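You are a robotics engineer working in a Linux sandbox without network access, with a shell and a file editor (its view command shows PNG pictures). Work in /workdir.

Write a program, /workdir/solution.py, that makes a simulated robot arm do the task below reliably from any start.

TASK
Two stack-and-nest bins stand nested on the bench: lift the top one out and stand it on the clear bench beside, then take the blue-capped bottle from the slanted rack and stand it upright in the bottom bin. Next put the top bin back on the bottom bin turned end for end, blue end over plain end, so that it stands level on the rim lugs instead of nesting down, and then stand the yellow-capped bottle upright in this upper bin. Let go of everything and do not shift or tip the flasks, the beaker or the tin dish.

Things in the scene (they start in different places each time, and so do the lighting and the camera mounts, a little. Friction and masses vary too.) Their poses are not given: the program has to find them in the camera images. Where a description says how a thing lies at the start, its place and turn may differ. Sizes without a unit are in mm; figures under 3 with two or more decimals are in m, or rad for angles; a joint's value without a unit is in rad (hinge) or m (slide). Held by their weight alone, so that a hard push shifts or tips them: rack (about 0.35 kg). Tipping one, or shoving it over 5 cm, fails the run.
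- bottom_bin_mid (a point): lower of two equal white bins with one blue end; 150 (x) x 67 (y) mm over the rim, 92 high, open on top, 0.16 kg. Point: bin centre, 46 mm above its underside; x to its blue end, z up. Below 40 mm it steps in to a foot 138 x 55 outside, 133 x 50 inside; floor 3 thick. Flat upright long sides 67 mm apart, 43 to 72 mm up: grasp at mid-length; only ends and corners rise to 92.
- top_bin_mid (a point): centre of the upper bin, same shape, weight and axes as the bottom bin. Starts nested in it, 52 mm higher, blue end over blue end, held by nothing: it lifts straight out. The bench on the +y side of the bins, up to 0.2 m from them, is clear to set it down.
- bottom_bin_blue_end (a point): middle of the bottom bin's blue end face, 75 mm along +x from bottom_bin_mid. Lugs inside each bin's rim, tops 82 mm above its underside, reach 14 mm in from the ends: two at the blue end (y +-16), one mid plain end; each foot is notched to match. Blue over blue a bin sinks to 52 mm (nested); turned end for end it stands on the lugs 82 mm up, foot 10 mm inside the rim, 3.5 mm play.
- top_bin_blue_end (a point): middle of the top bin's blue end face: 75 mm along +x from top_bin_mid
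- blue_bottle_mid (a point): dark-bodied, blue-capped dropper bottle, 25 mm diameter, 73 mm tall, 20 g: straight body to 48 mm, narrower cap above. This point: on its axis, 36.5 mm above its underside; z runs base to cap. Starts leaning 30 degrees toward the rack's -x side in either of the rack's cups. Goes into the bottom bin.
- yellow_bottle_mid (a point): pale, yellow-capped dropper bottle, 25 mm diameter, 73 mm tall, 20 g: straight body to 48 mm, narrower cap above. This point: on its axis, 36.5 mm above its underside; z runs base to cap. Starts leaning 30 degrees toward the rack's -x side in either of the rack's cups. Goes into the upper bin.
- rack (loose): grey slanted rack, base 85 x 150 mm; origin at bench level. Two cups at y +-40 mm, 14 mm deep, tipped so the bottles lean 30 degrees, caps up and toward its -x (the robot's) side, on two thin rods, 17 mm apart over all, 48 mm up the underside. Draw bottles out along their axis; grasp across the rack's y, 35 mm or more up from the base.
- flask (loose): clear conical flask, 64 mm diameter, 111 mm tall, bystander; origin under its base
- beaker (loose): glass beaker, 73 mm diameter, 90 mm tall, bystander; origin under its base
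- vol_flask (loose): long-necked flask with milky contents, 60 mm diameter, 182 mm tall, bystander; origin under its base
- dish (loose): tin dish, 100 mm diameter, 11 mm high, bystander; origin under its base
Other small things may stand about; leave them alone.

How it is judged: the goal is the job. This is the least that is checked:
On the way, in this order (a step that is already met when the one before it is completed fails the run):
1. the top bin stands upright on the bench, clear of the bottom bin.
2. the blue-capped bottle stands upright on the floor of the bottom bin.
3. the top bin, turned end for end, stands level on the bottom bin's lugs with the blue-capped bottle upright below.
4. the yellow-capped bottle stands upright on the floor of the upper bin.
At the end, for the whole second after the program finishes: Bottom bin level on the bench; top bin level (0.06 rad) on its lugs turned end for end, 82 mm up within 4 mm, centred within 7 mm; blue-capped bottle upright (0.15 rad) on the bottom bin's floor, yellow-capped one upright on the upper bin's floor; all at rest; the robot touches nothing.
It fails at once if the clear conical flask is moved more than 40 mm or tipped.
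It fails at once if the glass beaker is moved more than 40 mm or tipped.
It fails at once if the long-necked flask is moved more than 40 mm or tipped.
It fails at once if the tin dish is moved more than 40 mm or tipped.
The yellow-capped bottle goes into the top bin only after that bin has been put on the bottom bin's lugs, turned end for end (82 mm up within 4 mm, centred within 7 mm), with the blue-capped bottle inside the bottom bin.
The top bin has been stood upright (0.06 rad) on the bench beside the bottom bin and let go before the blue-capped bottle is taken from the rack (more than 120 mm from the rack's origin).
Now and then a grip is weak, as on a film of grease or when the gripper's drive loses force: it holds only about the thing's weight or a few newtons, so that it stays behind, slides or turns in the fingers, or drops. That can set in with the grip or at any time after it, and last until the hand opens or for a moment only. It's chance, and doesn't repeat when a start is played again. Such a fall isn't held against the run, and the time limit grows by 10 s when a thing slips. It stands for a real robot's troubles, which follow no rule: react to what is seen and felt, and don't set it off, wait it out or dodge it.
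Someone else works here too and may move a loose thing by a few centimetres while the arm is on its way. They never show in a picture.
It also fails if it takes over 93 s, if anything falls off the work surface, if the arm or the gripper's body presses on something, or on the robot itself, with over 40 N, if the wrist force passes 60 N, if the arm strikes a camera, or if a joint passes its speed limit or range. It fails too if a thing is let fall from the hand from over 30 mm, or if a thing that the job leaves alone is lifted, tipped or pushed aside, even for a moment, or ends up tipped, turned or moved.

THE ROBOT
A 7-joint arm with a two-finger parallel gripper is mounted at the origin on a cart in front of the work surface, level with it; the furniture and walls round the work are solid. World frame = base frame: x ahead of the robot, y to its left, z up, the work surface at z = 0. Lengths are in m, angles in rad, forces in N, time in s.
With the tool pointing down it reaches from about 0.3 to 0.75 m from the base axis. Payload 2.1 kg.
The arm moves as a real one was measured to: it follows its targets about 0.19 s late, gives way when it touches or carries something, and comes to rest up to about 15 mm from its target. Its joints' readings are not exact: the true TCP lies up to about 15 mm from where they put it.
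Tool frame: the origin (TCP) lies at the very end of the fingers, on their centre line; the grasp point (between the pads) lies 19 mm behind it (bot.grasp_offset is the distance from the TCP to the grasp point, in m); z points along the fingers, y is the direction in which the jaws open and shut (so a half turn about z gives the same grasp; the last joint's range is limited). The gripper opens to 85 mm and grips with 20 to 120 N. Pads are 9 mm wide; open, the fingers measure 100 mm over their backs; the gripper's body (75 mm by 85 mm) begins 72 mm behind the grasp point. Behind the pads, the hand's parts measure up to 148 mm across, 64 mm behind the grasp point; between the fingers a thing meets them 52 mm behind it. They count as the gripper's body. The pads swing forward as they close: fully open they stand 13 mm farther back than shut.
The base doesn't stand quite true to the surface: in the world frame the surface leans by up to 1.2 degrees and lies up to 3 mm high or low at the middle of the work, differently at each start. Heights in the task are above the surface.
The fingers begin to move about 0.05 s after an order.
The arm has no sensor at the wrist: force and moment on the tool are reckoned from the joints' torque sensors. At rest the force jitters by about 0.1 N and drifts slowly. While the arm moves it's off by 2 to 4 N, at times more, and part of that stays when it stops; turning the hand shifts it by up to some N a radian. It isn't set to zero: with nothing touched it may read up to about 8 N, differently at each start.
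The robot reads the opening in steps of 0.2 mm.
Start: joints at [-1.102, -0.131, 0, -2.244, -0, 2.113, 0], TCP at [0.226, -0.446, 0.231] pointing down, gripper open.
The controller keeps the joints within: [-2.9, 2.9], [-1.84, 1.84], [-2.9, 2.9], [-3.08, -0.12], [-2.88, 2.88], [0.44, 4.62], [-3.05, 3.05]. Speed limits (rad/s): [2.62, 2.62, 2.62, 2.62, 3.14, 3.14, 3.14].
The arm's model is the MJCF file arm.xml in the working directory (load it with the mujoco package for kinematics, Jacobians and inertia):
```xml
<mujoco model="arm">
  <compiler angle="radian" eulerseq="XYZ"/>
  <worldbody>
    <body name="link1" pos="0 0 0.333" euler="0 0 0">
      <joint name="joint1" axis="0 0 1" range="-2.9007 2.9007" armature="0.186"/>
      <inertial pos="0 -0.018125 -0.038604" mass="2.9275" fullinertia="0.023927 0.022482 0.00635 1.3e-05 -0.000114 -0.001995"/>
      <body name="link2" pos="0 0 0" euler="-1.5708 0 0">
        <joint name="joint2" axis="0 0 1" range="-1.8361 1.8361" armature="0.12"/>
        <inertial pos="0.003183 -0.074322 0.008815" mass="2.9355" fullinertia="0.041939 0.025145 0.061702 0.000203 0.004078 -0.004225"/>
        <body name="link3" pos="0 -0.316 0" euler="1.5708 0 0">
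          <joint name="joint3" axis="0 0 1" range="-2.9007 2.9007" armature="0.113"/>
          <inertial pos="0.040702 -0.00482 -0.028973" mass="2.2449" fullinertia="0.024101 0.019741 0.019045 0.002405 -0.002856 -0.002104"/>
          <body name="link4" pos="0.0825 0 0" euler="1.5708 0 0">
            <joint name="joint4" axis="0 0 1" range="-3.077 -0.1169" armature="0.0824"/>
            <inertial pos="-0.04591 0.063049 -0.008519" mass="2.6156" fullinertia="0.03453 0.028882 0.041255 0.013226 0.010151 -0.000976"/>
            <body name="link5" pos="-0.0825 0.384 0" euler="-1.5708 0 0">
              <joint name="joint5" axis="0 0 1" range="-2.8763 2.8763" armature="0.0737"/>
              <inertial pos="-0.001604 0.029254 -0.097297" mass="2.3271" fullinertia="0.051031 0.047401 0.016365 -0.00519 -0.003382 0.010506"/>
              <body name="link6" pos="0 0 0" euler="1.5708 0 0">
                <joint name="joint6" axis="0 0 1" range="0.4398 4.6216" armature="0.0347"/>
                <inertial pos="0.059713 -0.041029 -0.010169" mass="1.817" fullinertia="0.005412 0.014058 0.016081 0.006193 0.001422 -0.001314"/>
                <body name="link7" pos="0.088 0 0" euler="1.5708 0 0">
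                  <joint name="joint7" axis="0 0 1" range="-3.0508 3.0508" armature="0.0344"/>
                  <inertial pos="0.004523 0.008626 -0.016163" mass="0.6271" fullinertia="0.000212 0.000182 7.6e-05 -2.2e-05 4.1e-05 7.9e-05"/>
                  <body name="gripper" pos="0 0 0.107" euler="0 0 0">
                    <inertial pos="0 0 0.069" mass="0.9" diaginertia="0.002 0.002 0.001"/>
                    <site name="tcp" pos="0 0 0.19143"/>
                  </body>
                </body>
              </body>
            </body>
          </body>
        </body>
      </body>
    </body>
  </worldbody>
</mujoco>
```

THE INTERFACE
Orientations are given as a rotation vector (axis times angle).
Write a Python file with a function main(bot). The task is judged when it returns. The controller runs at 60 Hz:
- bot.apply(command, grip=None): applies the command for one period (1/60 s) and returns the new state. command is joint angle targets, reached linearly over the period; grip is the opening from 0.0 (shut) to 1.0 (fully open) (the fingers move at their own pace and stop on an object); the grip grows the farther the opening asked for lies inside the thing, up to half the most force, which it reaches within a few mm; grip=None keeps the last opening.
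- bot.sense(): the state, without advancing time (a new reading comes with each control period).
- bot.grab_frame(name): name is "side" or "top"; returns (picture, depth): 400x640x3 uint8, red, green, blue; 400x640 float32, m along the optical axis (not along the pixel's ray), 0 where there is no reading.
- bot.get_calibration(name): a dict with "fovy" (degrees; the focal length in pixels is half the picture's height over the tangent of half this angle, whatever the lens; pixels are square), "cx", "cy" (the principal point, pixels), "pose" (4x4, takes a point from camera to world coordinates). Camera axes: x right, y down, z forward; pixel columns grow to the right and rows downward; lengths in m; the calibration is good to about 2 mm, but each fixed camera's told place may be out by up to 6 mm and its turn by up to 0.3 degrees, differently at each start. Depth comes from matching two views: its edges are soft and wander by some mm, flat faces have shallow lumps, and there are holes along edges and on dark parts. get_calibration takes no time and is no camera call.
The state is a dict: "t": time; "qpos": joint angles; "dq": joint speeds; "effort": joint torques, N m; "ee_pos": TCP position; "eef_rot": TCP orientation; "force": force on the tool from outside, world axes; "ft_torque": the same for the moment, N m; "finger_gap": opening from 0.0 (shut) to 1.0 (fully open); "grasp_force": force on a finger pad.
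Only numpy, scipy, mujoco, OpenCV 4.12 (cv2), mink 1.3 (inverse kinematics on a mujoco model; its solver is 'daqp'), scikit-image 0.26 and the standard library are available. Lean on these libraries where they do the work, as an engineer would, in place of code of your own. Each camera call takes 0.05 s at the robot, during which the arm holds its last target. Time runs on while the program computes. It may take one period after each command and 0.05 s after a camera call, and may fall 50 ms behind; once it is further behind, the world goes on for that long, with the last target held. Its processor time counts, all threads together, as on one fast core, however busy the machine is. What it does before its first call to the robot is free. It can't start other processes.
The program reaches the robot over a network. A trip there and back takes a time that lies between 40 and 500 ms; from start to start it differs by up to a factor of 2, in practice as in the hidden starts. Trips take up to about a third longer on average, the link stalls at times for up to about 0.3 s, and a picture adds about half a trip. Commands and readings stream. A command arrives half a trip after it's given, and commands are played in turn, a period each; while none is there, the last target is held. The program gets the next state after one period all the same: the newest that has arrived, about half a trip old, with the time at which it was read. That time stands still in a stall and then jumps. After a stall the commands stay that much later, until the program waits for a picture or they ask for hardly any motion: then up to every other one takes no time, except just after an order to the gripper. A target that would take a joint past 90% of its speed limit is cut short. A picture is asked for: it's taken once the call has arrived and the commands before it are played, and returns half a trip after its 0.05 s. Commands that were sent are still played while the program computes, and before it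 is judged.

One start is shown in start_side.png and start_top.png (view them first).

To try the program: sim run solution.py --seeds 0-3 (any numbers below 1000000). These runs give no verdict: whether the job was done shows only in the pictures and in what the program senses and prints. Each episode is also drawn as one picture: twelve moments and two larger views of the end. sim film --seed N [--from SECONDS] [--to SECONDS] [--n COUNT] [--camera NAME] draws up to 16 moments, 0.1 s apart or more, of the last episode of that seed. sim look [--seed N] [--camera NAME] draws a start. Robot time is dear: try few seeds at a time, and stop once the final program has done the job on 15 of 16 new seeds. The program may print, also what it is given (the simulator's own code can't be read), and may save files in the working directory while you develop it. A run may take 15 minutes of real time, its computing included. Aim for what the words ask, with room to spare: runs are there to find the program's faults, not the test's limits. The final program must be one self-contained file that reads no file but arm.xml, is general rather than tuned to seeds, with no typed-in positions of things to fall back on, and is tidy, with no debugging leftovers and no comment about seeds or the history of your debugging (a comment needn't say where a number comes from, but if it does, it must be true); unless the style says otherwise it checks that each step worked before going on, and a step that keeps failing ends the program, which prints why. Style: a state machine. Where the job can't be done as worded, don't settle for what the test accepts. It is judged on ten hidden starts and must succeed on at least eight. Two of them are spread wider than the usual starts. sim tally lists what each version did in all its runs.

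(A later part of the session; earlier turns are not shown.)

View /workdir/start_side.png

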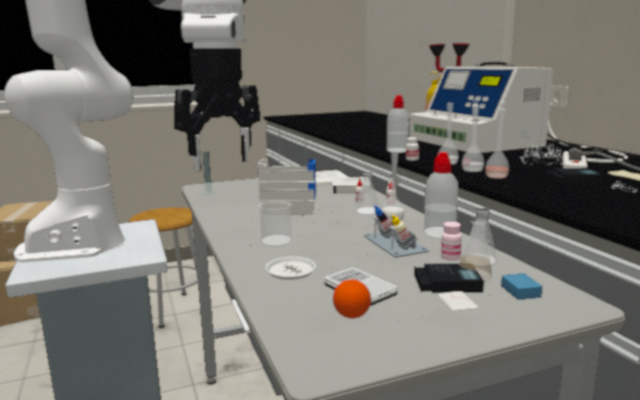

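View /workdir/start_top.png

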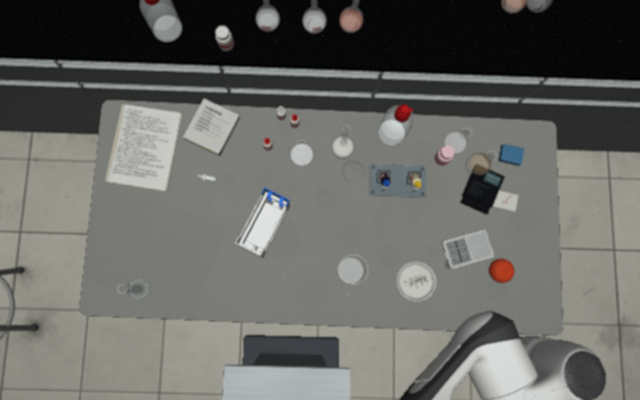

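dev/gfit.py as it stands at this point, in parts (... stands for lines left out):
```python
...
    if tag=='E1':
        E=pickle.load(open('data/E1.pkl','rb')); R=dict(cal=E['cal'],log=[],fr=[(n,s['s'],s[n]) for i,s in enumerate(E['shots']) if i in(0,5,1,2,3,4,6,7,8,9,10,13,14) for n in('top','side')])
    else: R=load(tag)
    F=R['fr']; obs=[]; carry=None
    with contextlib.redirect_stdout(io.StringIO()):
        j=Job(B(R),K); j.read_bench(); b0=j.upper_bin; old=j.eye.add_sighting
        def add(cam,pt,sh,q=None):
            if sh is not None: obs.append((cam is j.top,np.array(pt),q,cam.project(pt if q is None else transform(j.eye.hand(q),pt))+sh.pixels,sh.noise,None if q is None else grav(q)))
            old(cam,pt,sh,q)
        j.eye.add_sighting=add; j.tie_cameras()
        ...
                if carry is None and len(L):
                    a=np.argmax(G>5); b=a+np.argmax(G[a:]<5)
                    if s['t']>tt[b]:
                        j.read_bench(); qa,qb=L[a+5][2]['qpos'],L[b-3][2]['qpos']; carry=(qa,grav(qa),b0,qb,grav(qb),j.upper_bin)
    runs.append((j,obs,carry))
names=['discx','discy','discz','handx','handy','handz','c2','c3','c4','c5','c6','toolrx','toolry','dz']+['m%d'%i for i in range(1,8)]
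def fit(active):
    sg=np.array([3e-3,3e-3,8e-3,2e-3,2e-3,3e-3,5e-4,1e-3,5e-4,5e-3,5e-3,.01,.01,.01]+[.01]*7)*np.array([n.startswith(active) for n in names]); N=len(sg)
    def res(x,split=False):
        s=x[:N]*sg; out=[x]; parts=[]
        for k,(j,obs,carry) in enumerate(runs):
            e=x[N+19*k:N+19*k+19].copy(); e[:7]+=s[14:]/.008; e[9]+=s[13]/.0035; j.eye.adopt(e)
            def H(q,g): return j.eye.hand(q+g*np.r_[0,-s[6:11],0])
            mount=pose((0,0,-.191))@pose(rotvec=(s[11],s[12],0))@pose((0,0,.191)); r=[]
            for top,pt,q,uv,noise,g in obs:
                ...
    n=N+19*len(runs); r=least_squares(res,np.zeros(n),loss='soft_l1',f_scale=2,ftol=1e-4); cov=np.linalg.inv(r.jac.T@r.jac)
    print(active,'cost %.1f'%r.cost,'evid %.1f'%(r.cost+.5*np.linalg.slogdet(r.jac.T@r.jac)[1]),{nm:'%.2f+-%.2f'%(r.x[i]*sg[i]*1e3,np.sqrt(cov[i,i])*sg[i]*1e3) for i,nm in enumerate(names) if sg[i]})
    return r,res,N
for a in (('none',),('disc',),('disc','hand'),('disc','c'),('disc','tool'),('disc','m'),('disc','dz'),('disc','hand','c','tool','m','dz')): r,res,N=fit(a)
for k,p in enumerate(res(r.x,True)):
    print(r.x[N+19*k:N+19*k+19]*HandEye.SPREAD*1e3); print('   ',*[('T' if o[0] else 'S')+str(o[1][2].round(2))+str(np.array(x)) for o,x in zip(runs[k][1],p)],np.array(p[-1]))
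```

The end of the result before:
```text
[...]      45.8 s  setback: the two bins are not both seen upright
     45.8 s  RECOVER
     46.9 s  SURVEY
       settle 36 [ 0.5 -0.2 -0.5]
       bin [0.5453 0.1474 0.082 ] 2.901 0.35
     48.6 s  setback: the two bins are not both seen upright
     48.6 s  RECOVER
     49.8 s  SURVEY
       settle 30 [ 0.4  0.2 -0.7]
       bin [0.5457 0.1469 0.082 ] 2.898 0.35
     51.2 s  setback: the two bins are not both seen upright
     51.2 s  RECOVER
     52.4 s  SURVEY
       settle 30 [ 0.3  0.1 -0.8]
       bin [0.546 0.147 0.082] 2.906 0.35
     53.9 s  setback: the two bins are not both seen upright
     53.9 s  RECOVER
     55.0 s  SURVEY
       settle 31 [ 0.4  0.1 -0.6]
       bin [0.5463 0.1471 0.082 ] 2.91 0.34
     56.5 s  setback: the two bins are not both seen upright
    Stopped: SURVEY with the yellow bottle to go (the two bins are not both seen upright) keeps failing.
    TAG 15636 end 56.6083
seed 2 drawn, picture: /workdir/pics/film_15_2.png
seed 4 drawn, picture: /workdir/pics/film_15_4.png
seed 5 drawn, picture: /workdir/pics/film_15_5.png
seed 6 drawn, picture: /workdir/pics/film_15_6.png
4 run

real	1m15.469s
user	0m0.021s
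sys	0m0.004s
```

```bash
cd /workdir; python - <<'E'
s=open('dev/gfit.py').read()
s=s.replace("None if q is None else grav(q)))","None if q is None else (grav(q),dirn(q))))").replace("(qa,grav(qa),b0,qb,grav(qb),j.upper_bin)","(qa,(grav(qa),dirn(qa)),b0,qb,(grav(qb),dirn(qb)),j.upper_bin)")
s=s.replace("    F=R['fr']; obs=[]","""    QQ=np.array([l[2]['qpos'] for l in R['log']]); play=np.zeros_like(QQ)
    for i in range(1,len(QQ)): play[i]=np.clip(play[i-1]+(QQ[i]-QQ[i-1])/.002,-1,1)
    dirn=lambda q:play[abs(QQ-q).sum(1).argmin()]
    F=R['fr']; obs=[]""")
s=s.replace("+['m%d'%i for i in range(1,8)]","+['m%d'%i for i in range(1,8)]+['b%d'%i for i in range(1,7)]").replace("+[.01]*7)","+[.01]*7+[.002]*6)").replace("s[14:]/.008","s[14:21]/.008")
s=s.replace("q+g*np.r_[0,-s[6:11],0]","q+g[0]*np.r_[0,-s[6:11],0]+g[1]*np.r_[s[21:],0]")
s=s.replace("e=x[N+19*k:N+19*k+19].copy();","e=x[N+19*k:N+19*k+19].copy(); e[:7]*=SP;")
s=s[:s.index("for a in ((")]+'''import multiprocessing as mp
def job(a):
    global SP; SP=a[0]; b=io.StringIO()
    with contextlib.redirect_stdout(b):
        r,res,N=fit(a[1])
        if a[2]:
          for k,p in enumerate(res(r.x,True)):
            print(r.x[N+19*k:N+19*k+19]*HandEye.SPREAD*1e3*np.r_[[SP]*7,[1]*12]); print('   ',*[('T' if o[0] else 'S')+str(o[1][2].round(2))+str(np.array(x)) for o,x in zip(runs[k][1],p) if abs(x).max()>1.4],np.array(p[-1]))
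    return str(SP)+b.getvalue()
for o in mp.get_context('fork').Pool(4).map(job,[(1,('disc',),0),(1,('disc','m'),0),(.5,('disc','m'),0),(.25,('disc','m'),0),(.1,('disc','m'),0),(.25,('disc','m','b'),1),(.25,('disc','m','c'),0),(.25,('disc','m','hand','tool','dz'),0)],1): print(o)
'''
open('dev/gfit.py','w').write(s)
E
time OMP_NUM_THREADS=1 python dev/gfit.py 12095 20397 96453 64136 41280 15636 90337; cat > dev/weak.py <<'E'
import pickle,glob,numpy as np,sys
for f in sys.argv[1:] or glob.glob('data/run_*'):
    L=pickle.load(open(f,'rb'))['log']; g=np.array([(s['t'],s['finger_gap']*85,s['grasp_force']) for c,gg,s in L if gg==0]); w=g[g[:,2]<54]
    print(f,len(w),w[::max(1,len(w)//6)].round(1).tolist())
E
python dev/weak.py
```

```text
1('disc',) cost 92.7 evid 292.6 {'discx': '-0.47+-0.26', 'discy': '0.69+-0.39', 'discz': '-0.62+-0.42'}

1('disc', 'm') cost 74.7 evid 282.3 {'discx': '-0.67+-0.27', 'discy': '-0.07+-0.42', 'discz': '-1.01+-0.43', 'm1': '-1.29+-3.40', 'm2': '4.43+-3.21', 'm3': '5.21+-3.33', 'm4': '-4.65+-3.20', 'm5': '15.91+-3.78', 'm6': '-11.45+-3.24', 'm7': '0.09+-10.00'}

0.5('disc', 'm') cost 82.2 evid 269.6 {'discx': '-0.66+-0.26', 'discy': '0.02+-0.41', 'discz': '-0.96+-0.42', 'm1': '-1.98+-2.26', 'm2': '4.70+-1.92', 'm3': '6.21+-2.13', 'm4': '-5.25+-1.91', 'm5': '16.25+-2.75', 'm6': '-12.14+-1.98', 'm7': '0.16+-9.99'}

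0.25('disc', 'm') cost 93.8 evid 266.1 {'discx': '-0.59+-0.25', 'discy': '0.14+-0.40', 'discz': '-0.84+-0.41', 'm1': '-1.98+-1.77', 'm2': '4.79+-1.22', 'm3': '6.48+-1.62', 'm4': '-5.55+-1.25', 'm5': '15.96+-2.34', 'm6': '-12.10+-1.42', 'm7': '0.31+-9.99'}

0.1('disc', 'm') cost 108.0 evid 269.8 {'discx': '-0.49+-0.24', 'discy': '0.08+-0.38', 'discz': '-0.78+-0.40', 'm1': '-1.30+-1.57', 'm2': '4.39+-0.78', 'm3': '5.98+-1.42', 'm4': '-5.95+-0.87', 'm5': '16.48+-2.13', 'm6': '-11.78+-1.18', 'm7': '0.58+-10.00'}

0.25('disc', 'm', 'b') cost 91.3 evid 274.4 {'discx': '-0.51+-0.28', 'discy': '0.23+-0.41', 'discz': '-0.83+-0.43', 'm1': '-1.68+-1.82', 'm2': '5.09+-1.24', 'm3': '6.43+-1.67', 'm4': '-5.22+-1.25', 'm5': '15.50+-2.35', 'm6': '-11.79+-1.62', 'm7': '0.42+-9.99', 'b1': '-0.28+-0.22', 'b2': '-0.35+-0.26', 'b3': '0.19+-0.23', 'b4': '0.07+-0.22', 'b5': '-0.13+-0.83', 'b6': '0.03+-0.65'}
[-0.2 -1.3 -0.  -1.7 -0.6  0.5  0.   2.2 -2.  -0.5  1.   2.9 -1.4 -3.3 -1.4  2.3  2.3 -2.4 -0.5]
    [-0.1 -0.1 -0.1]
[-0.7  0.3  0.5 -1.8 -0.5 -0.2 -0.  -0.5  2.2  5.4  0.1 -3.8  1.7 -0.4 -1.1  1.3  4.3 -3.   1.1]
    S0.12[-0.1 -1.8] [ 0.2 -0.1  0.5]
[-0.3 -1.8 -0.2 -1.   1.1 -1.1 -0.  -3.5  4.   3.9 -1.8  3.2 -1.2 -1.3  1.   3.  -1.1  0.7  0.1]
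    T-0.37[ 0.7 -6.4] [ 0.5 -0.  -0.1]
[ 0.2  0.6  0.5 -0.1 -0.1 -0.1  0.   0.5 -2.8 -5.   0.6  1.6 -6.4 -4.1 -1.6  0.1  0.8  1.8 -1.3]
    S0.12[1.6 0.1] T-0.09[-0.2 -1.8] [-0.2  0.3 -0.2]
[ 0.2  0.1 -0.8 -0.7  1.2 -0.1 -0.   0.4 -0.4 -2.6 -1.1 -0.2 -3.5 -1.   0.6 -1.  -2.   1.7  1.5]
    S0.07[0.7 2.1] T-0.37[ 0.1 -1.5] T-0.09[0.4 1.6] T-0.37[ 0.  -1.6] [ 0.2 -0.2 -0.3]
[ 0.4 -0.6 -0.   1.3 -2.4  1.   0.   0.5 -0.3 -1.2  0.9 -1.8  2.9  0.1  0.5 -1.3 -1.3 -2.2  0.7]
    [-0.1  0.1 -0.1]
[ 0.2  3.7  0.3  6.9  1.6 -0.5  0.  -2.1  2.9 -7.3  0.   1.  -4.6 -1.  -2.  -9.6  0.6  1.7 -2.5]
    S0.12[1.2 1.4] S0.07[1.4 1.9] S-0.12[-0.7 -2.4] T-0.37[2.2 0.6] [0.6 0.7 0.6]

0.25('disc', 'm', 'c') cost 93.3 evid 273.5 {'discx': '-0.62+-0.36', 'discy': '0.06+-0.42', 'discz': '-1.03+-0.52', 'c2': '0.00+-0.04', 'c3': '-0.05+-0.09', 'c4': '0.11+-0.16', 'c5': '-0.82+-2.86', 'c6': '0.71+-2.07', 'm1': '-1.93+-1.86', 'm2': '4.78+-1.41', 'm3': '6.42+-1.83', 'm4': '-3.30+-3.44', 'm5': '15.98+-2.84', 'm6': '-10.25+-5.74', 'm7': '0.25+-9.99'}

0.25('disc', 'm', 'hand', 'tool', 'dz') cost 92.3 evid 272.6 {'discx': '-0.73+-0.38', 'discy': '0.09+-0.46', 'discz': '-0.77+-0.69', 'handx': '0.55+-0.81', 'handy': '-0.38+-0.50', 'handz': '0.71+-0.72', 'toolrx': '-2.28+-3.12', 'toolry': '-8.32+-8.66', 'dz': '-0.44+-1.80', 'm1': '-2.46+-2.07', 'm2': '4.74+-1.25', 'm3': '6.39+-1.90', 'm4': '-5.93+-1.33', 'm5': '14.95+-2.92', 'm6': '-12.02+-1.81', 'm7': '0.06+-9.99'}

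data/run_90337.pkl 0 []
data/run_96453.pkl 0 []
data/run_20397.pkl 433 [[47.2, 22.3, 34.6], [48.4, 22.6, 26.7], [49.6, 22.6, 26.7], [50.9, 22.6, 26.7], [52.2, 22.6, 26.7], [53.4, 22.6, 26.7], [54.6, 22.4, 26.7]]
data/run_15636.pkl 0 []
data/run_64136.pkl 0 []
data/run_41280.pkl 0 []
data/run_12095.pkl 11 [[39.4, 22.6, 31.6], [39.4, 23.3, 17.8], [39.4, 23.8, 10.8], [39.4, 24.1, 4.7], [39.4, 24.1, 4.2], [39.4, 24.3, 2.6], [39.5, 24.3, 1.9], [39.5, 24.3, 1.8], [39.5, 24.3, 1.8], [39.5, 24.3, 1.4], [39.5, 22.4, 31.2]]

real	0m21.751s
user	1m4.228s
sys	0m0.782s
```

```bash
cd /workdir; python - <<'E'
exec(open('dev/ed.py').read())
rep("(-373.5, -373.5)","(DISC_Z, DISC_Z)")
rep("OPEN_HAND = open_hand_shape()\n","OPEN_HAND = open_hand_shape()\nDISC_Z = -374\n")
rep('''BOTTLE_GRASP = 23 * MM    # TCP above the bottle's underside: the grasp point is 42 mm up''','''BOTTLE_GRASP = 25 * MM    # TCP above the bottle's underside: the grasp point is 44 mm up
BIN_CARRY = 0.125         # a carried bin's underside: above the other bin and the conical flask''')
rep('''BIN = bin_shape()
''','''def gripping_fingers_shape():
    """The fingers as they stand round a bottle."""
    parts = [box((-12, 12), (-35, 35), (-90, -62), BLACK)]
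    for s in (-1, 1):
        parts += [box((-4.5, 4.5), (12 * s, 18 * s), (-22, 0), METAL),
                  box((-8.5, 8.5), (12 * s, 18 * s), (-60, -22), METAL),
                  box((-6, 6), (18 * s, 22 * s), (-62, -28), BLACK)]
    return parts


def hand_envelope(opening):
    """Points on the outside of the hand and wrist, in the tool frame."""
    points = [(0, s * (opening / MM / 2 + 5), z) for s in (-1, 1) for z in (0, -25, -50)]
    points += [(x, y, -85) for x in (-15, 15) for y in (-70, -35, 35, 70)]
    points += [(r * np.cos(a), r * np.sin(a), z) for a in np.arange(8) * np.pi / 4
               for r, z in ((42, -100), (42, -140), (50, -180), (85, -220), (55, -270), (60, -330))]
    return np.array(points) * MM


def without_blue(solids):
    plain = {BLUE: WHITE, BLUE_WALL: WHITE_WALL}
    return [Solid(s.points, plain.get(s.side, s.side), plain.get(s.lid, s.lid)) for s in solids]


BIN = bin_shape()
''')
rep("DISC_Z = -374\n","FINGERS = gripping_fingers_shape()\nDISC_Z = -374\n")
rep('"pixels noise"','"pixels noise score"')
rep("0.2 + 3 / sharpness)","0.2 + 3 / sharpness,\n                     score[v, u])")
rep('''        self.usable = np.ones(self.grey.shape, bool)
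''','''        self.usable = np.ones(self.grey.shape, bool)
        self.backdrop = None

    def set_backdrop(self, empty):
        """Take the background from the same view with nothing in front, allowing for exposure."""
        gain = np.median(self.grey[::8, ::8] / (empty.grey[::8, ::8] + 1))
        self.backdrop = empty.picture * np.float32(gain)
''')
rep('''> 0.15 * b + 22''','''> 0.25 * b + 12''')
rep('''        paints = list({BACKGROUND} | {p for s in solids for p in (s.side, s.lid) if p is not None})
''','''        paints = [BACKGROUND, *{p for s in solids for p in (s.side, s.lid) if p is not None}]
''')
rep('''        colours = np.linalg.solve(cover.T''','''        if self.backdrop is not None:
            seen, cover = seen - cover[:, :1] * self.backdrop[window][mask], cover[:, 1:]
        colours = np.linalg.solve(cover.T''')
rep("np.eye(len(paints))","np.eye(cover.shape[1])")
i=s.index("    def best_of("); j=s.index("    def cap("); best=s[i:j]; s=s[:i]+s[j:]
rep("    def fit(self, scene",best+"    def fit(self, scene")
between("    def hand_shift(","        contrast =",'''    def hand_shift(self, hand, empty, reach):
        """Where the black, open hand is seen against the same view without it."""
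        behind = empty.grey * np.median(self.grey[::8, ::8] / (empty.grey[::8, ::8] + 1))
''')
rep('''    def disc_shift(''','''    def bottle_in_hand(self, colour, hand, expected, empty):
        """The pose of the held bottle in the tool frame: it may have slid or turned between the pads."""
        self.set_backdrop(empty)
        pads = up(-0.019)

        def seat(x):
            return pads @ pose((x[0], 0, 0), (0, x[1], 0)) @ up(x[2]) @ inv(pads) @ expected

        def scene(x):
            return placed(FINGERS, hand) + placed(BOTTLES[colour], hand @ seat(x))

        options = list(itertools.product([0], np.linspace(-0.8, 0.8, 9), np.linspace(-4, 26, 6) * MM))
        x, _ = self.fit(scene, options[self.best_of([scene(x) for x in options])], (MM, 0.03, MM))
        print("   inhand", (x * [1e3, 1, 1e3]).round(2), round(_, 2))  # DEBUG
        return seat(x)

    def disc_shift(''')
# bins: template refinement
rep('''            T = flat(*self.camera.on_plane(pixel, z + 0.075)[:2], yaw, z) @ pose((-0.068, 0, 0))
            if all(apart(T, other) > 0.05 for other in found):
                found.append(T)
        return found
''','''            T = flat(*self.camera.on_plane(pixel, z + 0.075)[:2], yaw, z) @ pose((-0.068, 0, 0))
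            if all(apart(T, other) > 0.05 for other in found):
                found.append(self.lay_on_white(T, whiteness))
        return found

    def lay_on_white(self, guess, whiteness):
        """Slide and turn a bin until its level faces cover the white in the picture."""
        trials = [guess @ flat(0, 0, turn) for turn in np.linspace(-0.25, 0.25, 9)]
        shifts = [self.shift(placed(BIN, T), [WHITE], whiteness, self.usable, 9) for T in trials]
        T, shift = max(zip(trials, shifts), key=lambda trial: trial[1].score if trial[1] else -np.inf)
        if shift is None:
            return guess
        centre = self.camera.on_plane(self.camera.project(T[:3, 3]) + shift.pixels, T[2, 3])
        return flat(*centre[:2], heading(T), T[2, 3])
''')
rep('''        white = self.grey > 1.3 * self.bench_colour.mean()
''','''        bench = self.bench_colour.mean()
        whiteness = np.clip((self.grey - bench) / (min(1.6 * bench, 250) - bench), 0, 1)
        white = whiteness > 0.5
''')
between("    def rack(self, caps):","    def loose_bottle",'''    def rack(self, caps):
        """The rack's pose and its bottles' poses if all these caps stand in it, else None."""
        tips = [self.camera.on_plane(pixel, transform(CUPS[0], (0, 0, CAP_HEIGHT))[2]) for pixel in caps.values()]
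        options = []
        for cups in itertools.permutations(CUPS, len(caps)):
            seats = [transform(cup, (0, 0, CAP_HEIGHT)) for cup in cups]
            shape = RACK + [s for colour, cup in zip(caps, cups) for s in placed(BOTTLES[colour], cup)]
            for yaw in np.linspace(-1.0, 1.0, 21):
                origins = tips - transform(flat(0, 0, yaw), seats)
                if np.ptp(origins, axis=0).max() < 9 * MM:
                    options.append((flat(*origins.mean(0)[:2], yaw), shape, cups))
        if not options:
            return None
        guess, shape, cups = options[self.best_of([placed(shape, T) for T, shape, _ in options])]
        T, quality = self.fit_flat(shape, guess)
        print("   rack", T[:2, 3].round(4), round(heading(T), 3), round(quality, 2))  # DEBUG
        return (T, {colour: T @ cup for colour, cup in zip(caps, cups)}) if quality > 0.6 else None

''')
rep('''        return self.camera.sample(pixels, points) * self.camera.pose[2, 3] / self.camera.focal
''','''        return self.camera.sample(pixels, points) * self.camera.pose[2, 3] / self.camera.focal

    def obstructed(self, hand, opening):
        """Whether the hand in this pose would reach into anything on the bench."""
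        heights = cv2.dilate(np.where(self.usable, np.nan_to_num(self.height), 0), np.ones((3, 3)))
        points = transform(hand, hand_envelope(opening))
        return bool(np.any(self.camera.sample(heights, points) > points[:, 2] + 0.012))
''')
# calibration
rep('''    SPREAD = np.r_[np.full(7, 0.008), np.full(12, 0.0035)]
''','''    USUAL = np.r_[-0.002, 0.005, 0.006, -0.005, 0.016, -0.012, np.zeros(13)]  # this arm's mean joint offsets
    SPREAD = np.r_[np.full(6, 0.005), 0.01, np.full(12, 0.0035)]
''')
rep("errors = x * self.SPREAD","errors = self.USUAL + x * self.SPREAD")
s=s[:s.index("# ---------------------------------------------------------------- the job")]+'''# ---------------------------------------------------------------- the job

class State(Enum):
    SURVEY = auto()         # look, check what has been achieved, choose the next step
    GRASP_BIN = auto()
    PARK_BIN = auto()       # stand the upper bin on the bench
    STACK_BIN = auto()
    GRASP_BOTTLE = auto()
    STOW_BOTTLE = auto()    # stand the bottle in its bin
    STAND_BOTTLE = auto()   # stand a bottle that is held askew on the bench, to grasp it anew
    RECOVER = auto()
    DONE = auto()


class Job:
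    DRAWN_IN = flat(0.3, -0.08, 0) @ from_above(0.24)  # the arm hides neither the bins nor the rack
    MAX_TILT = 0.45                                    # of the hand inside a bin

    def __init__(self, bot, kinematics):
        self.servo = Servo(bot, kinematics)
        self.top, self.side = Camera(bot.get_calibration("top")), Camera(bot.get_calibration("side"))
        frame = self.servo.grab_frame("top")
        self.top.pose = bench_levelling(self.top, frame[1]) @ self.top.told
        self.eye = HandEye(kinematics, self.top, self.side)
        self.arm = Arm(self.servo, self.eye)
        self.home = self.arm.aim
        self.empty_top, self.empty_side = BenchView(self.top, frame, self.arm.goal), self.look_side()
        self.view, self.side_view = self.empty_top, self.empty_side  # from the latest survey
        self.lookout = self.home

        self.lower_bin = self.upper_bin = self.rack = None
        self.bottles, self.racked = {}, set()
        self.colour = "blue"  # the bottle whose turn it is
        self.held = None      # the hand's pose in the frame of what it holds
        self.carry = None     # the last carry of the upper bin, for the calibration
        self.tries = Counter()

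    def run(self):
        steps = {State.SURVEY: self.survey, State.GRASP_BIN: self.grasp_bin, State.PARK_BIN: self.park_bin,
                 State.STACK_BIN: self.stack_bin, State.GRASP_BOTTLE: self.grasp_bottle,
                 State.STOW_BOTTLE: self.stow_bottle, State.STAND_BOTTLE: self.stand_bottle,
                 State.RECOVER: self.recover}
        self.read_bins()
        self.read_bottles()
        self.tie_cameras()
        self.lookout = self.poised(0.24)
        state = State.SURVEY
        while state is not State.DONE:
            print(f"{self.arm.state['t']:5.1f} s  {state.name}")
            try:
                state = steps[state]()
            except Setback as setback:
                print(f"{self.arm.state['t']:5.1f} s  setback: {setback}")
                self.count_try((state, self.colour, "setback"), f"{state.name} keeps failing: {setback}")
                state = State.RECOVER

    def count_try(self, key, complaint):
        self.tries[key] += 1
        if self.tries[key] > MAX_TRIES:
            raise Hopeless(complaint)

    # ------------------------------------------------------------ seeing

    def look_top(self):
        return BenchView(self.top, self.servo.grab_frame("top"), self.arm.state["qpos"])

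    def look_side(self):
        return View(self.side, self.servo.grab_frame("side"), self.arm.state["qpos"])

    def look_from(self, lookout):
        self.arm.travel(lookout)
        self.arm.settle()
        self.view, self.side_view = self.look_top(), self.look_side()

    def tie_cameras(self):
        """Tell the calibration where the side camera sees what the top camera has found."""
        side, eye = self.empty_side, self.eye
        eye.add_sighting(self.side, transform(self.upper_bin, (0.07, 0, 0.07)),
                         side.colour_shift(placed(BIN, self.lower_bin) + placed(BIN, self.upper_bin), "blue", 10))
        for colour in self.racked:
            eye.add_sighting(self.side, transform(self.bottles[colour], (0, 0, CAP_HEIGHT)),
                             side.colour_shift(self.bottle_solids(), colour, 10))
        eye.solve()

    def sight_hand(self, top, side):
        """Refine the calibration from pictures of the open hand, if it stood still for them."""
        eye = self.eye
        if norm((eye.hand(top.joints) - eye.hand(side.joints))[:3, 3]) > 2 * MM:
            return
        eye.add_sighting(self.top, (0, 0, DISC_Z * MM), top.disc_shift(eye.hand(top.joints), 16), top.joints)
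        eye.add_sighting(self.side, (0, 0, -0.12),
                         side.hand_shift(eye.hand(side.joints), self.empty_side, 12), side.joints)
        eye.solve()
        if eye.hand(top.joints)[2, 2] > -0.9:  # tilted, so the top camera sees past the wrist
            eye.add_sighting(self.top, (0, 0, -0.09),
                             top.hand_shift(eye.hand(top.joints), self.empty_top, 5), top.joints)
            eye.solve()

    def read_bins(self):
        view, found = self.view, []
        guesses = view.bins()
        caps = [pixel for colour in BOTTLES if (pixel := view.cap(colour, guesses)) is not None]
        for guess in guesses:
            level = guess[2, 3]
            below = flat(0, 0, np.pi if level == ON_LUGS else 0, -level)
            T, quality = view.fit_flat(BIN + placed(BIN, below) if level else BIN, guess, caps)
            print("   bin", T[:3, 3].round(4), round(heading(T), 3), round(quality, 2))  # DEBUG
            if quality > 0.65:
                found.append((T, T @ below))
        if len(found) == 1 and found[0][0][2, 3] > 0:
            self.upper_bin, self.lower_bin = found[0]
        elif len(found) == 2 and self.lower_bin is not None:
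            self.lower_bin, self.upper_bin = sorted((T for T, _ in found), key=lambda T: apart(T, self.lower_bin))
        else:
            raise Setback("the two bins are not both seen upright")

    def read_bottles(self):
        view, bins = self.view, [self.upper_bin, self.lower_bin]
        self.bottles, self.racked, outside = {}, set(), {}
        for colour in BOTTLES:
            pixel = view.cap(colour, bins)
            if pixel is None:
                continue
            around = [T for T in bins if self.within(T, self.top.on_plane(pixel, T[2, 3] + 0.04))]
            if around:
                self.bottles[colour] = view.loose_bottle(
                    colour, pixel, around[0][2, 3] + BIN_FLOOR, placed(BIN, around[0]))
            else:
                outside[colour] = pixel
        groups = [outside] + [{colour: pixel} for colour, pixel in outside.items() if len(outside) > 1]
        for group in filter(None, groups):
            found = view.rack(group)
            if found and self.rack_is_real(*found, group):
                self.rack, self.racked = found[0], set(group)
                self.bottles.update(found[1])
                break
        for colour in outside.keys() - self.racked:
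            self.bottles[colour] = view.loose_bottle(colour, outside[colour], 0.0, self.rack_solids(outside[colour]))
        print("   bottles", {c: (T[:3, 3].round(4), T[:3, 2].round(2)) for c, T in self.bottles.items()})  # DEBUG

    def rack_is_real(self, rack, bottles, caps):
        """Whether a rack seen in a new place suits the picture better than bottles fallen out of it."""
        if self.rack is None or len(caps) > 1 or apart(rack, self.rack) < 5 * MM:
            return True
        (colour, pixel), = caps.items()
        fallen = self.view.loose_bottle(colour, pixel, 0.0, self.rack_solids(pixel))
        return self.view.best_of([placed(RACK, rack) + placed(BOTTLES[colour], bottles[colour]),
                                  placed(RACK, self.rack) + placed(BOTTLES[colour], fallen)]) == 0

    def rack_solids(self, pixel):
        """The rack, if it is near this pixel of the top picture."""
        near = self.rack is not None and norm(self.top.on_plane(pixel, 0) - self.rack[:3, 3]) < 0.15
        return placed(RACK, self.rack) if near else []

    def bottle_solids(self):
        return [s for colour, T in self.bottles.items() for s in placed(BOTTLES[colour], T)]

    def bin_solids(self, T):
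        """Both bins, with only the one at T keeping its blue end."""
        other = self.upper_bin if T is self.lower_bin else self.lower_bin
        return placed(BIN, T) + without_blue(placed(BIN, other))

    @staticmethod
    def within(bin_pose, point):
        return bool(np.all(np.abs(transform(inv(bin_pose), point)[:2]) < (0.07, 0.03)))

    def stands_in(self, colour, bin_pose):
        T = self.bottles.get(colour)
        if T is None or not self.within(bin_pose, transform(T, (0, 0, 0.04))):
            return False
        if T[2, 2] < 0.9:
            raise Hopeless(f"the {colour} bottle lies in a bin, where the hand does not fit round it")
        return True

    def stack_is_true(self):
        """Whether the side camera sees both blue ends where a seated stack has them."""
        shifts = [self.side_view.colour_shift(self.bin_solids(T), "blue") for T in (self.lower_bin, self.upper_bin)]
        print("   stack", [s and s.pixels.round(2) for s in shifts])  # DEBUG
        seen = [shift.pixels for shift in shifts if shift]
        return self.upper_bin[2, 3] == ON_LUGS and all(abs(u) < 2.6 and abs(v) < 1.6 for u, v in seen)

    def has_moved(self, side, solids, colour, pixels):
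        """Whether the side camera sees a coloured part elsewhere than at the last survey."""
        before, now = (view.colour_shift(solids, colour) for view in (self.side_view, side))
        print("   moved", before and before.pixels.round(2), now and now.pixels.round(2))  # DEBUG
        return before is not None and (now is None or norm(now.pixels - before.pixels) > pixels)

    # ------------------------------------------------------------ planning

    def poised(self, distance=0.12):
        """Facing the next bottle in the rack, with the whole bench in view."""
        if self.colour not in self.racked:
            return self.DRAWN_IN
        return self.bottles[self.colour] @ from_above(BOTTLE_GRASP + distance)

    def least_twist(self, options, *hands):
        """The option whose hand poses, given by the functions `hands`, twist the wrist least."""
        def twist(option):
            joints = [self.eye.joints(hand(option)) for hand in hands]
            return max(np.inf if q is None else abs(q[6]) for q in joints)

        least, best = min((twist(option), i) for i, option in enumerate(options))
        if least == np.inf:
            raise Setback("the hand cannot reach there")
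        return options[best]

    def bottle_grasp(self):
        """The hand's pose in the bottle's frame, for a bottle in the rack, standing or lying."""
        T = self.bottles[self.colour]
        if self.colour in self.racked:
            return from_above(BOTTLE_GRASP)
        if T[2, 2] > 0.9:
            grasps = [from_above(BOTTLE_GRASP, turn - heading(T)) for turn in (0, 0.5, -0.5, 1, -1, 1.57)]
        else:  # lying with its x axis down: come in from the cap's side, fingertips just past its axis
            grasps = [pose((0, 0, 0.03), (0, -slant, 0)) @ from_above(-0.006, turn)
                      for slant in (0.8, 1.0, 1.2) for turn in (0, np.pi)]
        for grasp in grasps:
            joints = [self.eye.joints(T @ grasp @ up(-back)) for back in (0, 0.12)]
            if all(q is not None and abs(q[6]) < 2.6 for q in joints) and not self.view.obstructed(T @ grasp, 0.05):
                return grasp
        raise Hopeless(f"the {self.colour} bottle has fallen where the hand cannot get at it")

    def parking_place(self):
        """Clear bench on the +y side of the lower bin, for the upper bin turned end for end."""
        x, y = self.lower_bin[:2, 3]
        outline = np.array(list(itertools.product(np.linspace(-0.075, 0.075, 9), (-0.034, 0, 0.034), [0])))
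        moves = np.array(list(itertools.product(
            np.arange(-0.08, 0.061, 0.02), np.arange(0.11, 0.201, 0.015), np.arange(-0.45, 0.46, 0.15))))
        places = [flat(x + dx, y + dy, heading(self.lower_bin) + np.pi + turn) for dx, dy, turn in moves]
        points = np.array([transform(T, outline) for T in places])
        room = self.view.room(points).min(1)
        beside = np.abs(transform(inv(self.lower_bin), points)[..., 1]).min(1) - BIN_WIDTH / 2
        score = np.minimum(room, 0.035) + np.minimum(beside, 0.06) - np.abs(moves) @ (0.05, 0.05, 0.005)
        for i in np.argsort(-score)[:80]:
            q = self.eye.joints(places[i] @ self.held) if room[i] > 0.012 else None
            if q is not None and abs(q[6]) < 2.92:
                print("   park", moves[i], room[i].round(3), beside[i].round(3))  # DEBUG
                return places[i]
        raise Hopeless("there is no clear bench beside the bins")

    def standing_place(self):
        """Clear bench to stand the held bottle on, with the hand leaning toward the robot."""
        spots = np.array(list(itertools.product(np.arange(0.44, 0.67, 0.02), np.arange(-0.4, 0.41, 0.02), [0])))
        spots = spots[self.view.room(spots) > 0.055]
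        lean = np.arctan2(self.held[1, 2], self.held[0, 2]) if self.held[2, 2] > -0.999 else 0
        for x, y, _ in sorted(spots, key=lambda spot: norm(spot - self.arm.aim[:3, 3])):
            place = flat(x, y, np.arctan2(y, x) - lean)
            if not self.view.obstructed(place @ self.held, 0.05):
                for turn in (0, 0.4, -0.4):
                    T = place @ flat(0, 0, turn)
                    if self.eye.joints(T @ self.held) is not None and not self.view.obstructed(T @ self.held, 0.05):
                        return T
        raise Hopeless("there is no clear bench to stand the bottle on")

    # ------------------------------------------------------------ states

    def survey(self):
        self.arm.opening = FULL_OPENING
        lookout, self.lookout = self.lookout, self.DRAWN_IN
        self.look_from(lookout)
        if lookout is self.DRAWN_IN:
            self.lookout = self.home  # the next place to look from, should something be hidden
        self.read_bins()
        self.read_bottles()
        parked = self.upper_bin[2, 3] == 0
        if self.carry and parked:
            self.eye.add_carry(*self.carry, self.upper_bin)
        self.carry = None
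        if lookout[2, 2] > -0.9:
            self.sight_hand(self.view, self.side_view)

        if parked:
            self.colour = "yellow" if self.stands_in("blue", self.lower_bin) else "blue"
        if self.colour == "blue":
            step = State.GRASP_BOTTLE if parked else State.GRASP_BIN
        elif parked or not self.stack_is_true():
            step = State.GRASP_BIN
        elif self.stands_in("yellow", self.upper_bin):
            return State.DONE
        else:
            step = State.GRASP_BOTTLE
        if step is State.GRASP_BOTTLE and self.colour not in self.bottles:
            raise Setback(f"the {self.colour} bottle is not to be seen")
        self.count_try((step, self.colour), f"{step.name} has been tried again and again without getting on")
        self.lookout = self.DRAWN_IN
        return step

    def seat(self):
        return self.lower_bin @ flat(0, 0, np.pi, ON_LUGS)

    def grasp_bin(self):
        arm, stacking = self.arm, self.colour == "yellow"
        stops = [self.upper_bin, self.seat()] if stacking else [self.upper_bin]
        self.held = self.least_twist([from_above(BIN_GRASP, turn) for turn in (0, np.pi)],
                                     *[T.__matmul__ for T in stops])
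        grasp = self.upper_bin @ self.held
        arm.travel(up(0.075) @ grasp)
        arm.settle()
        top, side = self.look_top(), self.look_side()
        self.sight_hand(top, side)
        if self.has_moved(side, self.bin_solids(self.upper_bin), "blue", 1.0):
            raise Setback("the upper bin has been moved")
        arm.line(up(0.045) @ grasp)
        arm.settle(2 * MM, 0.4)
        if not arm.probe(grasp):
            raise Setback("the fingers met something on the way down")
        arm.settle(1.5 * MM, 0.5)
        self.carry = (np.array(arm.state["qpos"]), self.upper_bin)
        self.held[[0, 2], 3] = (inv(self.upper_bin) @ arm.hand)[[0, 2], 3]
        arm.grip(BIN_WIDTH)
        arm.line(at_height(arm.aim, BIN_CARRY + BIN_GRASP), 0.2)
        return State.STACK_BIN if stacking else State.PARK_BIN

    def set_down(self, place, opening, leeway=0.012):
        """Lower what is held until it stands near `place`, and let go.
        Returns how much higher than expected it touched."""
        arm = self.arm
        if arm.probe(up(leeway) @ place @ self.held):
            arm.settle(2 * MM, 0.3)
            if not arm.touch_down(leeway + 0.014):
                raise Setback("nothing was felt below")
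        error = (inv(place) @ arm.hand @ inv(self.held))[:3, 3]
        print("   down", (error * 1e3).round(1))  # DEBUG
        if error[2] > 0.04:
            raise Setback("it met something on the way down")
        arm.move_fingers(opening, 0.06)
        return error[2]

    def park_bin(self):
        arm = self.arm
        place = self.upper_bin if self.upper_bin[2, 3] == 0 else self.parking_place()
        arm.travel(up(BIN_CARRY) @ place @ self.held, lowest=0)
        early = self.set_down(place, FULL_OPENING)
        self.carry = (*self.carry, np.array(arm.state["qpos"])) if self.carry and abs(early) < 4 * MM else None
        arm.line(at_height(arm.aim, 0.14))
        self.lookout = self.poised() if self.colour == "blue" else self.DRAWN_IN
        return State.SURVEY

    def stack_bin(self):
        arm, seat = self.arm, self.seat()
        self.carry = None
        arm.travel(at_height(seat, BIN_CARRY) @ self.held, lowest=0)
        arm.settle()
        side = self.look_side()
        if self.has_moved(side, placed(BIN, self.lower_bin), "blue", 1.0):
            raise Setback("the lower bin has been moved")
        slid = side.colour_shift(placed(BIN, arm.hand @ inv(self.held)), "blue", 12)
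        print("   slid", slid and slid.pixels.round(2))  # DEBUG
        if slid is None or norm(slid.pixels) > 1.6:
            raise Setback("the bin has shifted in the fingers")
        for dx, dy in ((0, 0), (3.5, 0), (-3.5, 0), (0, 3.5), (0, -3.5)):
            if not arm.probe(seat @ pose((dx * MM, dy * MM, BIN_RIM - ON_LUGS + 0.007)) @ self.held):
                raise Setback("the bin met something above the rim")
            arm.settle(0.9 * MM)
            touched = arm.touch_down(0.027)
            error = (inv(seat) @ arm.hand @ inv(self.held))[:3, 3]
            print("   seat", (error * 1e3).round(1))  # DEBUG
            if touched and abs(error[2]) < 5 * MM:
                arm.move_fingers(FULL_OPENING, 0.06)
                arm.line(at_height(arm.aim, CLEAR))
                self.lookout = self.poised()
                return State.SURVEY
            arm.line(at_height(arm.aim @ inv(self.held), BIN_RIM + 0.008) @ self.held)
        raise Setback("the bin does not find its seat on the lugs")

    def grasp_bottle(self):
        arm = self.arm
        self.held = self.bottle_grasp()
        grasp = self.bottles[self.colour] @ self.held
        arm.opening = 0.06 if self.colour in self.racked else 0.05
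        if norm((arm.aim - grasp @ up(-0.12))[:3]) > 0.05:
            arm.travel(grasp @ up(-0.12))
        arm.line(grasp @ up(-0.065))
        arm.settle(2 * MM, 0.3)
        if self.has_moved(self.look_side(), self.bottle_solids(), self.colour, 1.8):
            raise Setback("the bottle has been moved")
        if not arm.probe(grasp, 0.12):
            raise Setback("the fingers met something on the way in")
        arm.settle(0.9 * MM)
        arm.grip(BOTTLE_WIDTH)
        if self.colour in self.racked:
            arm.line(arm.aim @ up(-0.11), 0.2)
        else:
            arm.line(up(0.13) @ arm.aim, 0.2)
        return State.STOW_BOTTLE if self.held[2, 2] < -np.cos(self.MAX_TILT) else State.STAND_BOTTLE

    def stow_bottle(self):
        arm = self.arm
        target = self.lower_bin if self.colour == "blue" else self.upper_bin
        place = self.least_twist([target @ flat(0, 0, turn, BIN_FLOOR) for turn in (-np.pi / 2, np.pi / 2)],
                                 lambda T: T @ self.held)
        # With the jaws half turned from the side camera, it sees both a slide and a turn of the bottle.
        sight = place[:2, 3] - self.side.pose[:2, 3]
        jaws = heading(place) + np.pi / 2 - np.arctan2(sight[1], sight[0])
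        turn = min((wrap(2 * (angle - jaws)) / 2 for angle in (-0.9, 0.9)), key=abs)
        arm.travel(place @ flat(0, 0, turn, 0.125) @ self.held, lowest=CLEAR + BOTTLE_GRASP)
        arm.settle()
        side = self.look_side()
        if self.has_moved(side, self.bin_solids(target), "blue", 1.0):
            self.count_try((State.STOW_BOTTLE, self.colour), "the bins keep being moved")
            self.look_from(self.DRAWN_IN)
            self.read_bins()
            return State.STOW_BOTTLE
        self.held = inv(side.bottle_in_hand(self.colour, arm.hand, inv(self.held), self.empty_side))
        if self.held[2, 2] > -np.cos(self.MAX_TILT):
            return State.STAND_BOTTLE
        self.set_down(place, 0.045)
        arm.line(up(0.13) @ arm.aim, 0.25)
        return State.SURVEY

    def stand_bottle(self):
        arm = self.arm
        place = self.standing_place()
        arm.travel(up(0.13) @ place @ self.held, lowest=CLEAR + BOTTLE_GRASP)
        self.set_down(place, 0.06)
        arm.line(arm.aim @ up(-0.06))
        arm.line(at_height(arm.aim, 0.14))
        return State.SURVEY

    def recover(self):
        """Back away. Whatever is still held is set down on the bench first."""
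        arm = self.arm
        self.carry = None
        arm.yield_to_contact()
        if arm.gripping:
            holds_bin = arm.gap > (BIN_WIDTH + BOTTLE_WIDTH) / 2
            arm.line(at_height(arm.aim, max(arm.aim[2, 3], BIN_CARRY + BIN_GRASP if holds_bin else CLEAR + 0.03)))
            return State.PARK_BIN if holds_bin else State.STAND_BOTTLE
        arm.move_fingers(min(max(arm.opening, arm.gap + 0.02), FULL_OPENING))
        if arm.aim[2, 3] < CLEAR:
            arm.line(arm.aim @ up(-min(0.12, CLEAR - arm.aim[2, 3])))
        return State.SURVEY


def main(bot):
    kinematics = Kinematics()
    try:
        Job(bot, kinematics).run()
        print("Done: both bottles stand in the restacked bins.")
    except (Hopeless, Setback) as reason:
        print(f"Stopped: {reason}.")
'''
save()
E
cat > dev/t.py <<'E'
exec(open('dev/rp.py').read())
import time
for tag in sys.argv[1:]:
  print('=====',tag); R=load(tag); j=Job(B(R),Kinematics()); j.read_bins(); j.read_bottles(); j.tie_cameras(); F=R['fr']; nb=0
  for i,(n,s,f) in enumerate(F):
    if n=='top' and i>1 and i+1<len(F):
        j.view=BenchView(j.top,f,s['qpos']); j.side_view=View(j.side,F[i+1][2],F[i+1][1]['qpos']); H=j.eye.hand(s['qpos'])
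        if H[2,2]>-.9 or H[0,3]<.35:
            print('---',s['t']); t=time.time()
            try:
                j.read_bins(); j.read_bottles()
                if j.upper_bin[2,3]==ON_LUGS: j.stack_is_true()
            except Setback as e: print(e)
        if H[0,3]>.35: j.sight_hand(j.view,j.side_view)
    if n=='side' and 15<s['finger_gap']*85<27:
        t=time.time(); View(j.side,f,s['qpos']).bottle_in_hand('blue' if s['t']<(45 if F[-1][1]['t']<75 else 60) else 'yellow',j.eye.hand(s['qpos']),inv(from_above(.023)),j.empty_side); print(round(time.time()-t,2))
E
OMP_NUM_THREADS=1 python dev/t.py 41280 15636 96453 64136 20397| grep -vE "sight|cal |rack|bottles"
```

```text
===== 41280
   bin [0.5046 0.1754 0.052 ] -0.117 0.95
--- 1.9583
   bin [0.5046 0.1754 0.052 ] -0.118 0.95
--- 16.6667
   bin [0.5042 0.1753 0.    ] -0.12 0.95
   bin [0.4812 0.3283 0.    ] -3.104 0.9
   inhand [-0.92 -0.   -6.23] 0.14
0.07
   inhand [ 0.67 -0.2  -3.94] 0.6
0.04
--- 31.6167
   bin [0.5042 0.1753 0.    ] -0.12 0.93
   bin [0.4813 0.3283 0.    ] -3.103 0.91
--- 45.2583
   bin [0.5051 0.1748 0.082 ] 3.018 0.93
   stack [array([-0.21, -0.07]), array([ 0.23, -0.21])]
--- 47.925
   bin [0.5052 0.1748 0.082 ] 3.018 0.93
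   stack [array([-0.26, -0.04]), array([ 0.18, -0.22])]
   inhand [-2.07 -0.02 -2.97] 0.4
0.06
   inhand [-0.17  0.09 -4.08] 0.19
0.04
--- 63.925
   bin [0.5051 0.1748 0.082 ] 3.018 0.92
   stack [array([-0.29, -0.02]), array([ 0.16, -0.21])]
--- 65.7083
   bin [0.5052 0.1748 0.082 ] 3.017 0.92
   stack [array([-0.29, -0.02]), array([ 0.15, -0.22])]
--- 67.4917
   bin [0.5051 0.1748 0.082 ] 3.017 0.92
   stack [array([-0.28, -0.02]), array([ 0.17, -0.21])]
--- 69.2833
   bin [0.5051 0.1748 0.082 ] 3.018 0.92
   stack [array([-0.27, -0.02]), array([ 0.19, -0.22])]
===== 15636
   bin [0.5419 0.1341 0.052 ] -0.215 0.96
--- 2.1167
   bin [0.5418 0.1342 0.052 ] -0.216 0.96
--- 16.9333
   bin [0.5416 0.1342 0.    ] -0.216 0.96
   bin [0.5189 0.2887 0.    ] 2.779 0.93
   inhand [-2.34 -0.01 -6.04] 0.26
0.07
   inhand [-0.57  0.43 -5.46] 0.85
0.05
--- 31.825
   bin [0.5415 0.1341 0.    ] -0.217 0.94
   bin [0.5189 0.2888 0.    ] 2.777 0.93
--- 45.65
   bin [0.5434 0.1344 0.082 ] 2.925 0.93
   stack [array([-0.83,  0.15]), array([ 0.77, -0.1 ])]
--- 48.5
   bin [0.5435 0.1344 0.082 ] 2.925 0.93
   stack [array([-1.05,  0.12]), array([ 0.76, -0.11])]
--- 51.125
   bin [0.5435 0.1344 0.082 ] 2.925 0.93
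   stack [array([-1.05,  0.13]), array([ 0.76, -0.11])]
--- 53.7417
   bin [0.5434 0.1344 0.082 ] 2.927 0.93
   stack [array([-1.06,  0.15]), array([ 0.76, -0.13])]
--- 56.425
   bin [0.5434 0.1344 0.082 ] 2.926 0.93
   stack [array([-1.04,  0.16]), array([ 0.73, -0.11])]
===== 96453
   bin [0.5091 0.0649 0.052 ] -0.403 0.96
   bin [ 0.4235 -0.2702  0.    ] -0.16 0.29
--- 1.9167
   bin [0.509 0.065 0.052] -0.406 0.96
--- 15.6583
   bin [0.509  0.0649 0.    ] -0.407 0.96
   bin [0.5045 0.2072 0.    ] 2.741 0.92
   inhand [ 0.78  0.03 -3.5 ] 0.01
0.07
   inhand [-3.44 -0.98 19.53] 0.55
0.06
--- 30.9167
   bin [0.509  0.0649 0.    ] -0.406 0.95
the two bins are not both seen upright
--- 44.325
   bin [0.5095 0.0647 0.082 ] 2.736 0.94
   stack [array([-0.47,  0.54]), array([0.45, 0.83])]
   inhand [ 9.31 -0.54 47.41] 0.36
0.09
   inhand [ 2.45 -0.1  -0.63] 0.18
0.05
--- 59.05
   bin [0.5095 0.0647 0.082 ] 2.736 0.93
   stack [array([-0.46,  0.25]), array([0.42, 0.76])]
===== 64136
   bin [0.5163 0.071  0.052 ] -0.563 0.96
--- 2.0833
   bin [0.5162 0.0711 0.052 ] -0.562 0.96
--- 15.5333
   bin [0.4965 0.2407 0.    ] 2.583 0.92
   bin [0.5157 0.071  0.    ] -0.561 0.96
   inhand [ 0.74 -0.01 -2.64] -0.16
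0.06
   inhand [ 0.   0.4 -4. ] 0.65
0.04
--- 29.9583
   bin [0.4962 0.2408 0.    ] 2.58 0.93
   bin [0.5159 0.0709 0.    ] -0.563 0.94
--- 44.05
   bin [0.5163 0.0708 0.082 ] 2.579 0.93
   stack [array([-0.78,  0.08]), array([ 0.06, -0.06])]
   inhand [ 1.2   0.   -2.57] 0.28
0.06
   inhand [ 0.85 -0.05 -2.46] 0.26
0.05
--- 58.0667
   bin [0.5162 0.0707 0.082 ] 2.578 0.92
   stack [array([-0.83,  0.1 ]), array([ 0.02, -0.09])]
===== 20397
   bin [0.5048 0.0623 0.052 ] 0.147 0.95
--- 9.775
   bin [0.5048 0.0622 0.052 ] 0.147 0.95
--- 40.2083
   bin [0.5046 0.0623 0.    ] 0.148 0.96
   bin [0.4965 0.1989 0.    ] -2.991 0.91
   inhand [-3.82 -0.24 -0.92] 0.12
0.06
   inhand [-1.51 -0.21 -2.88] 0.66
0.05
--- 58.15
   bin [0.5046 0.0621 0.    ] 0.148 0.96
   bin [0.4965 0.199  0.    ] -2.991 0.91
--- 79.7833
   bin [0.505  0.0623 0.082 ] -2.992 0.93
   stack [None, array([0.42, 0.58])]
   inhand [-3.18  0.01 -3.73] 0.35
0.07
   inhand [-3.04 -0.01 -1.96] 0.36
0.05
--- 95.9667
the two bins are not both seen upright
```

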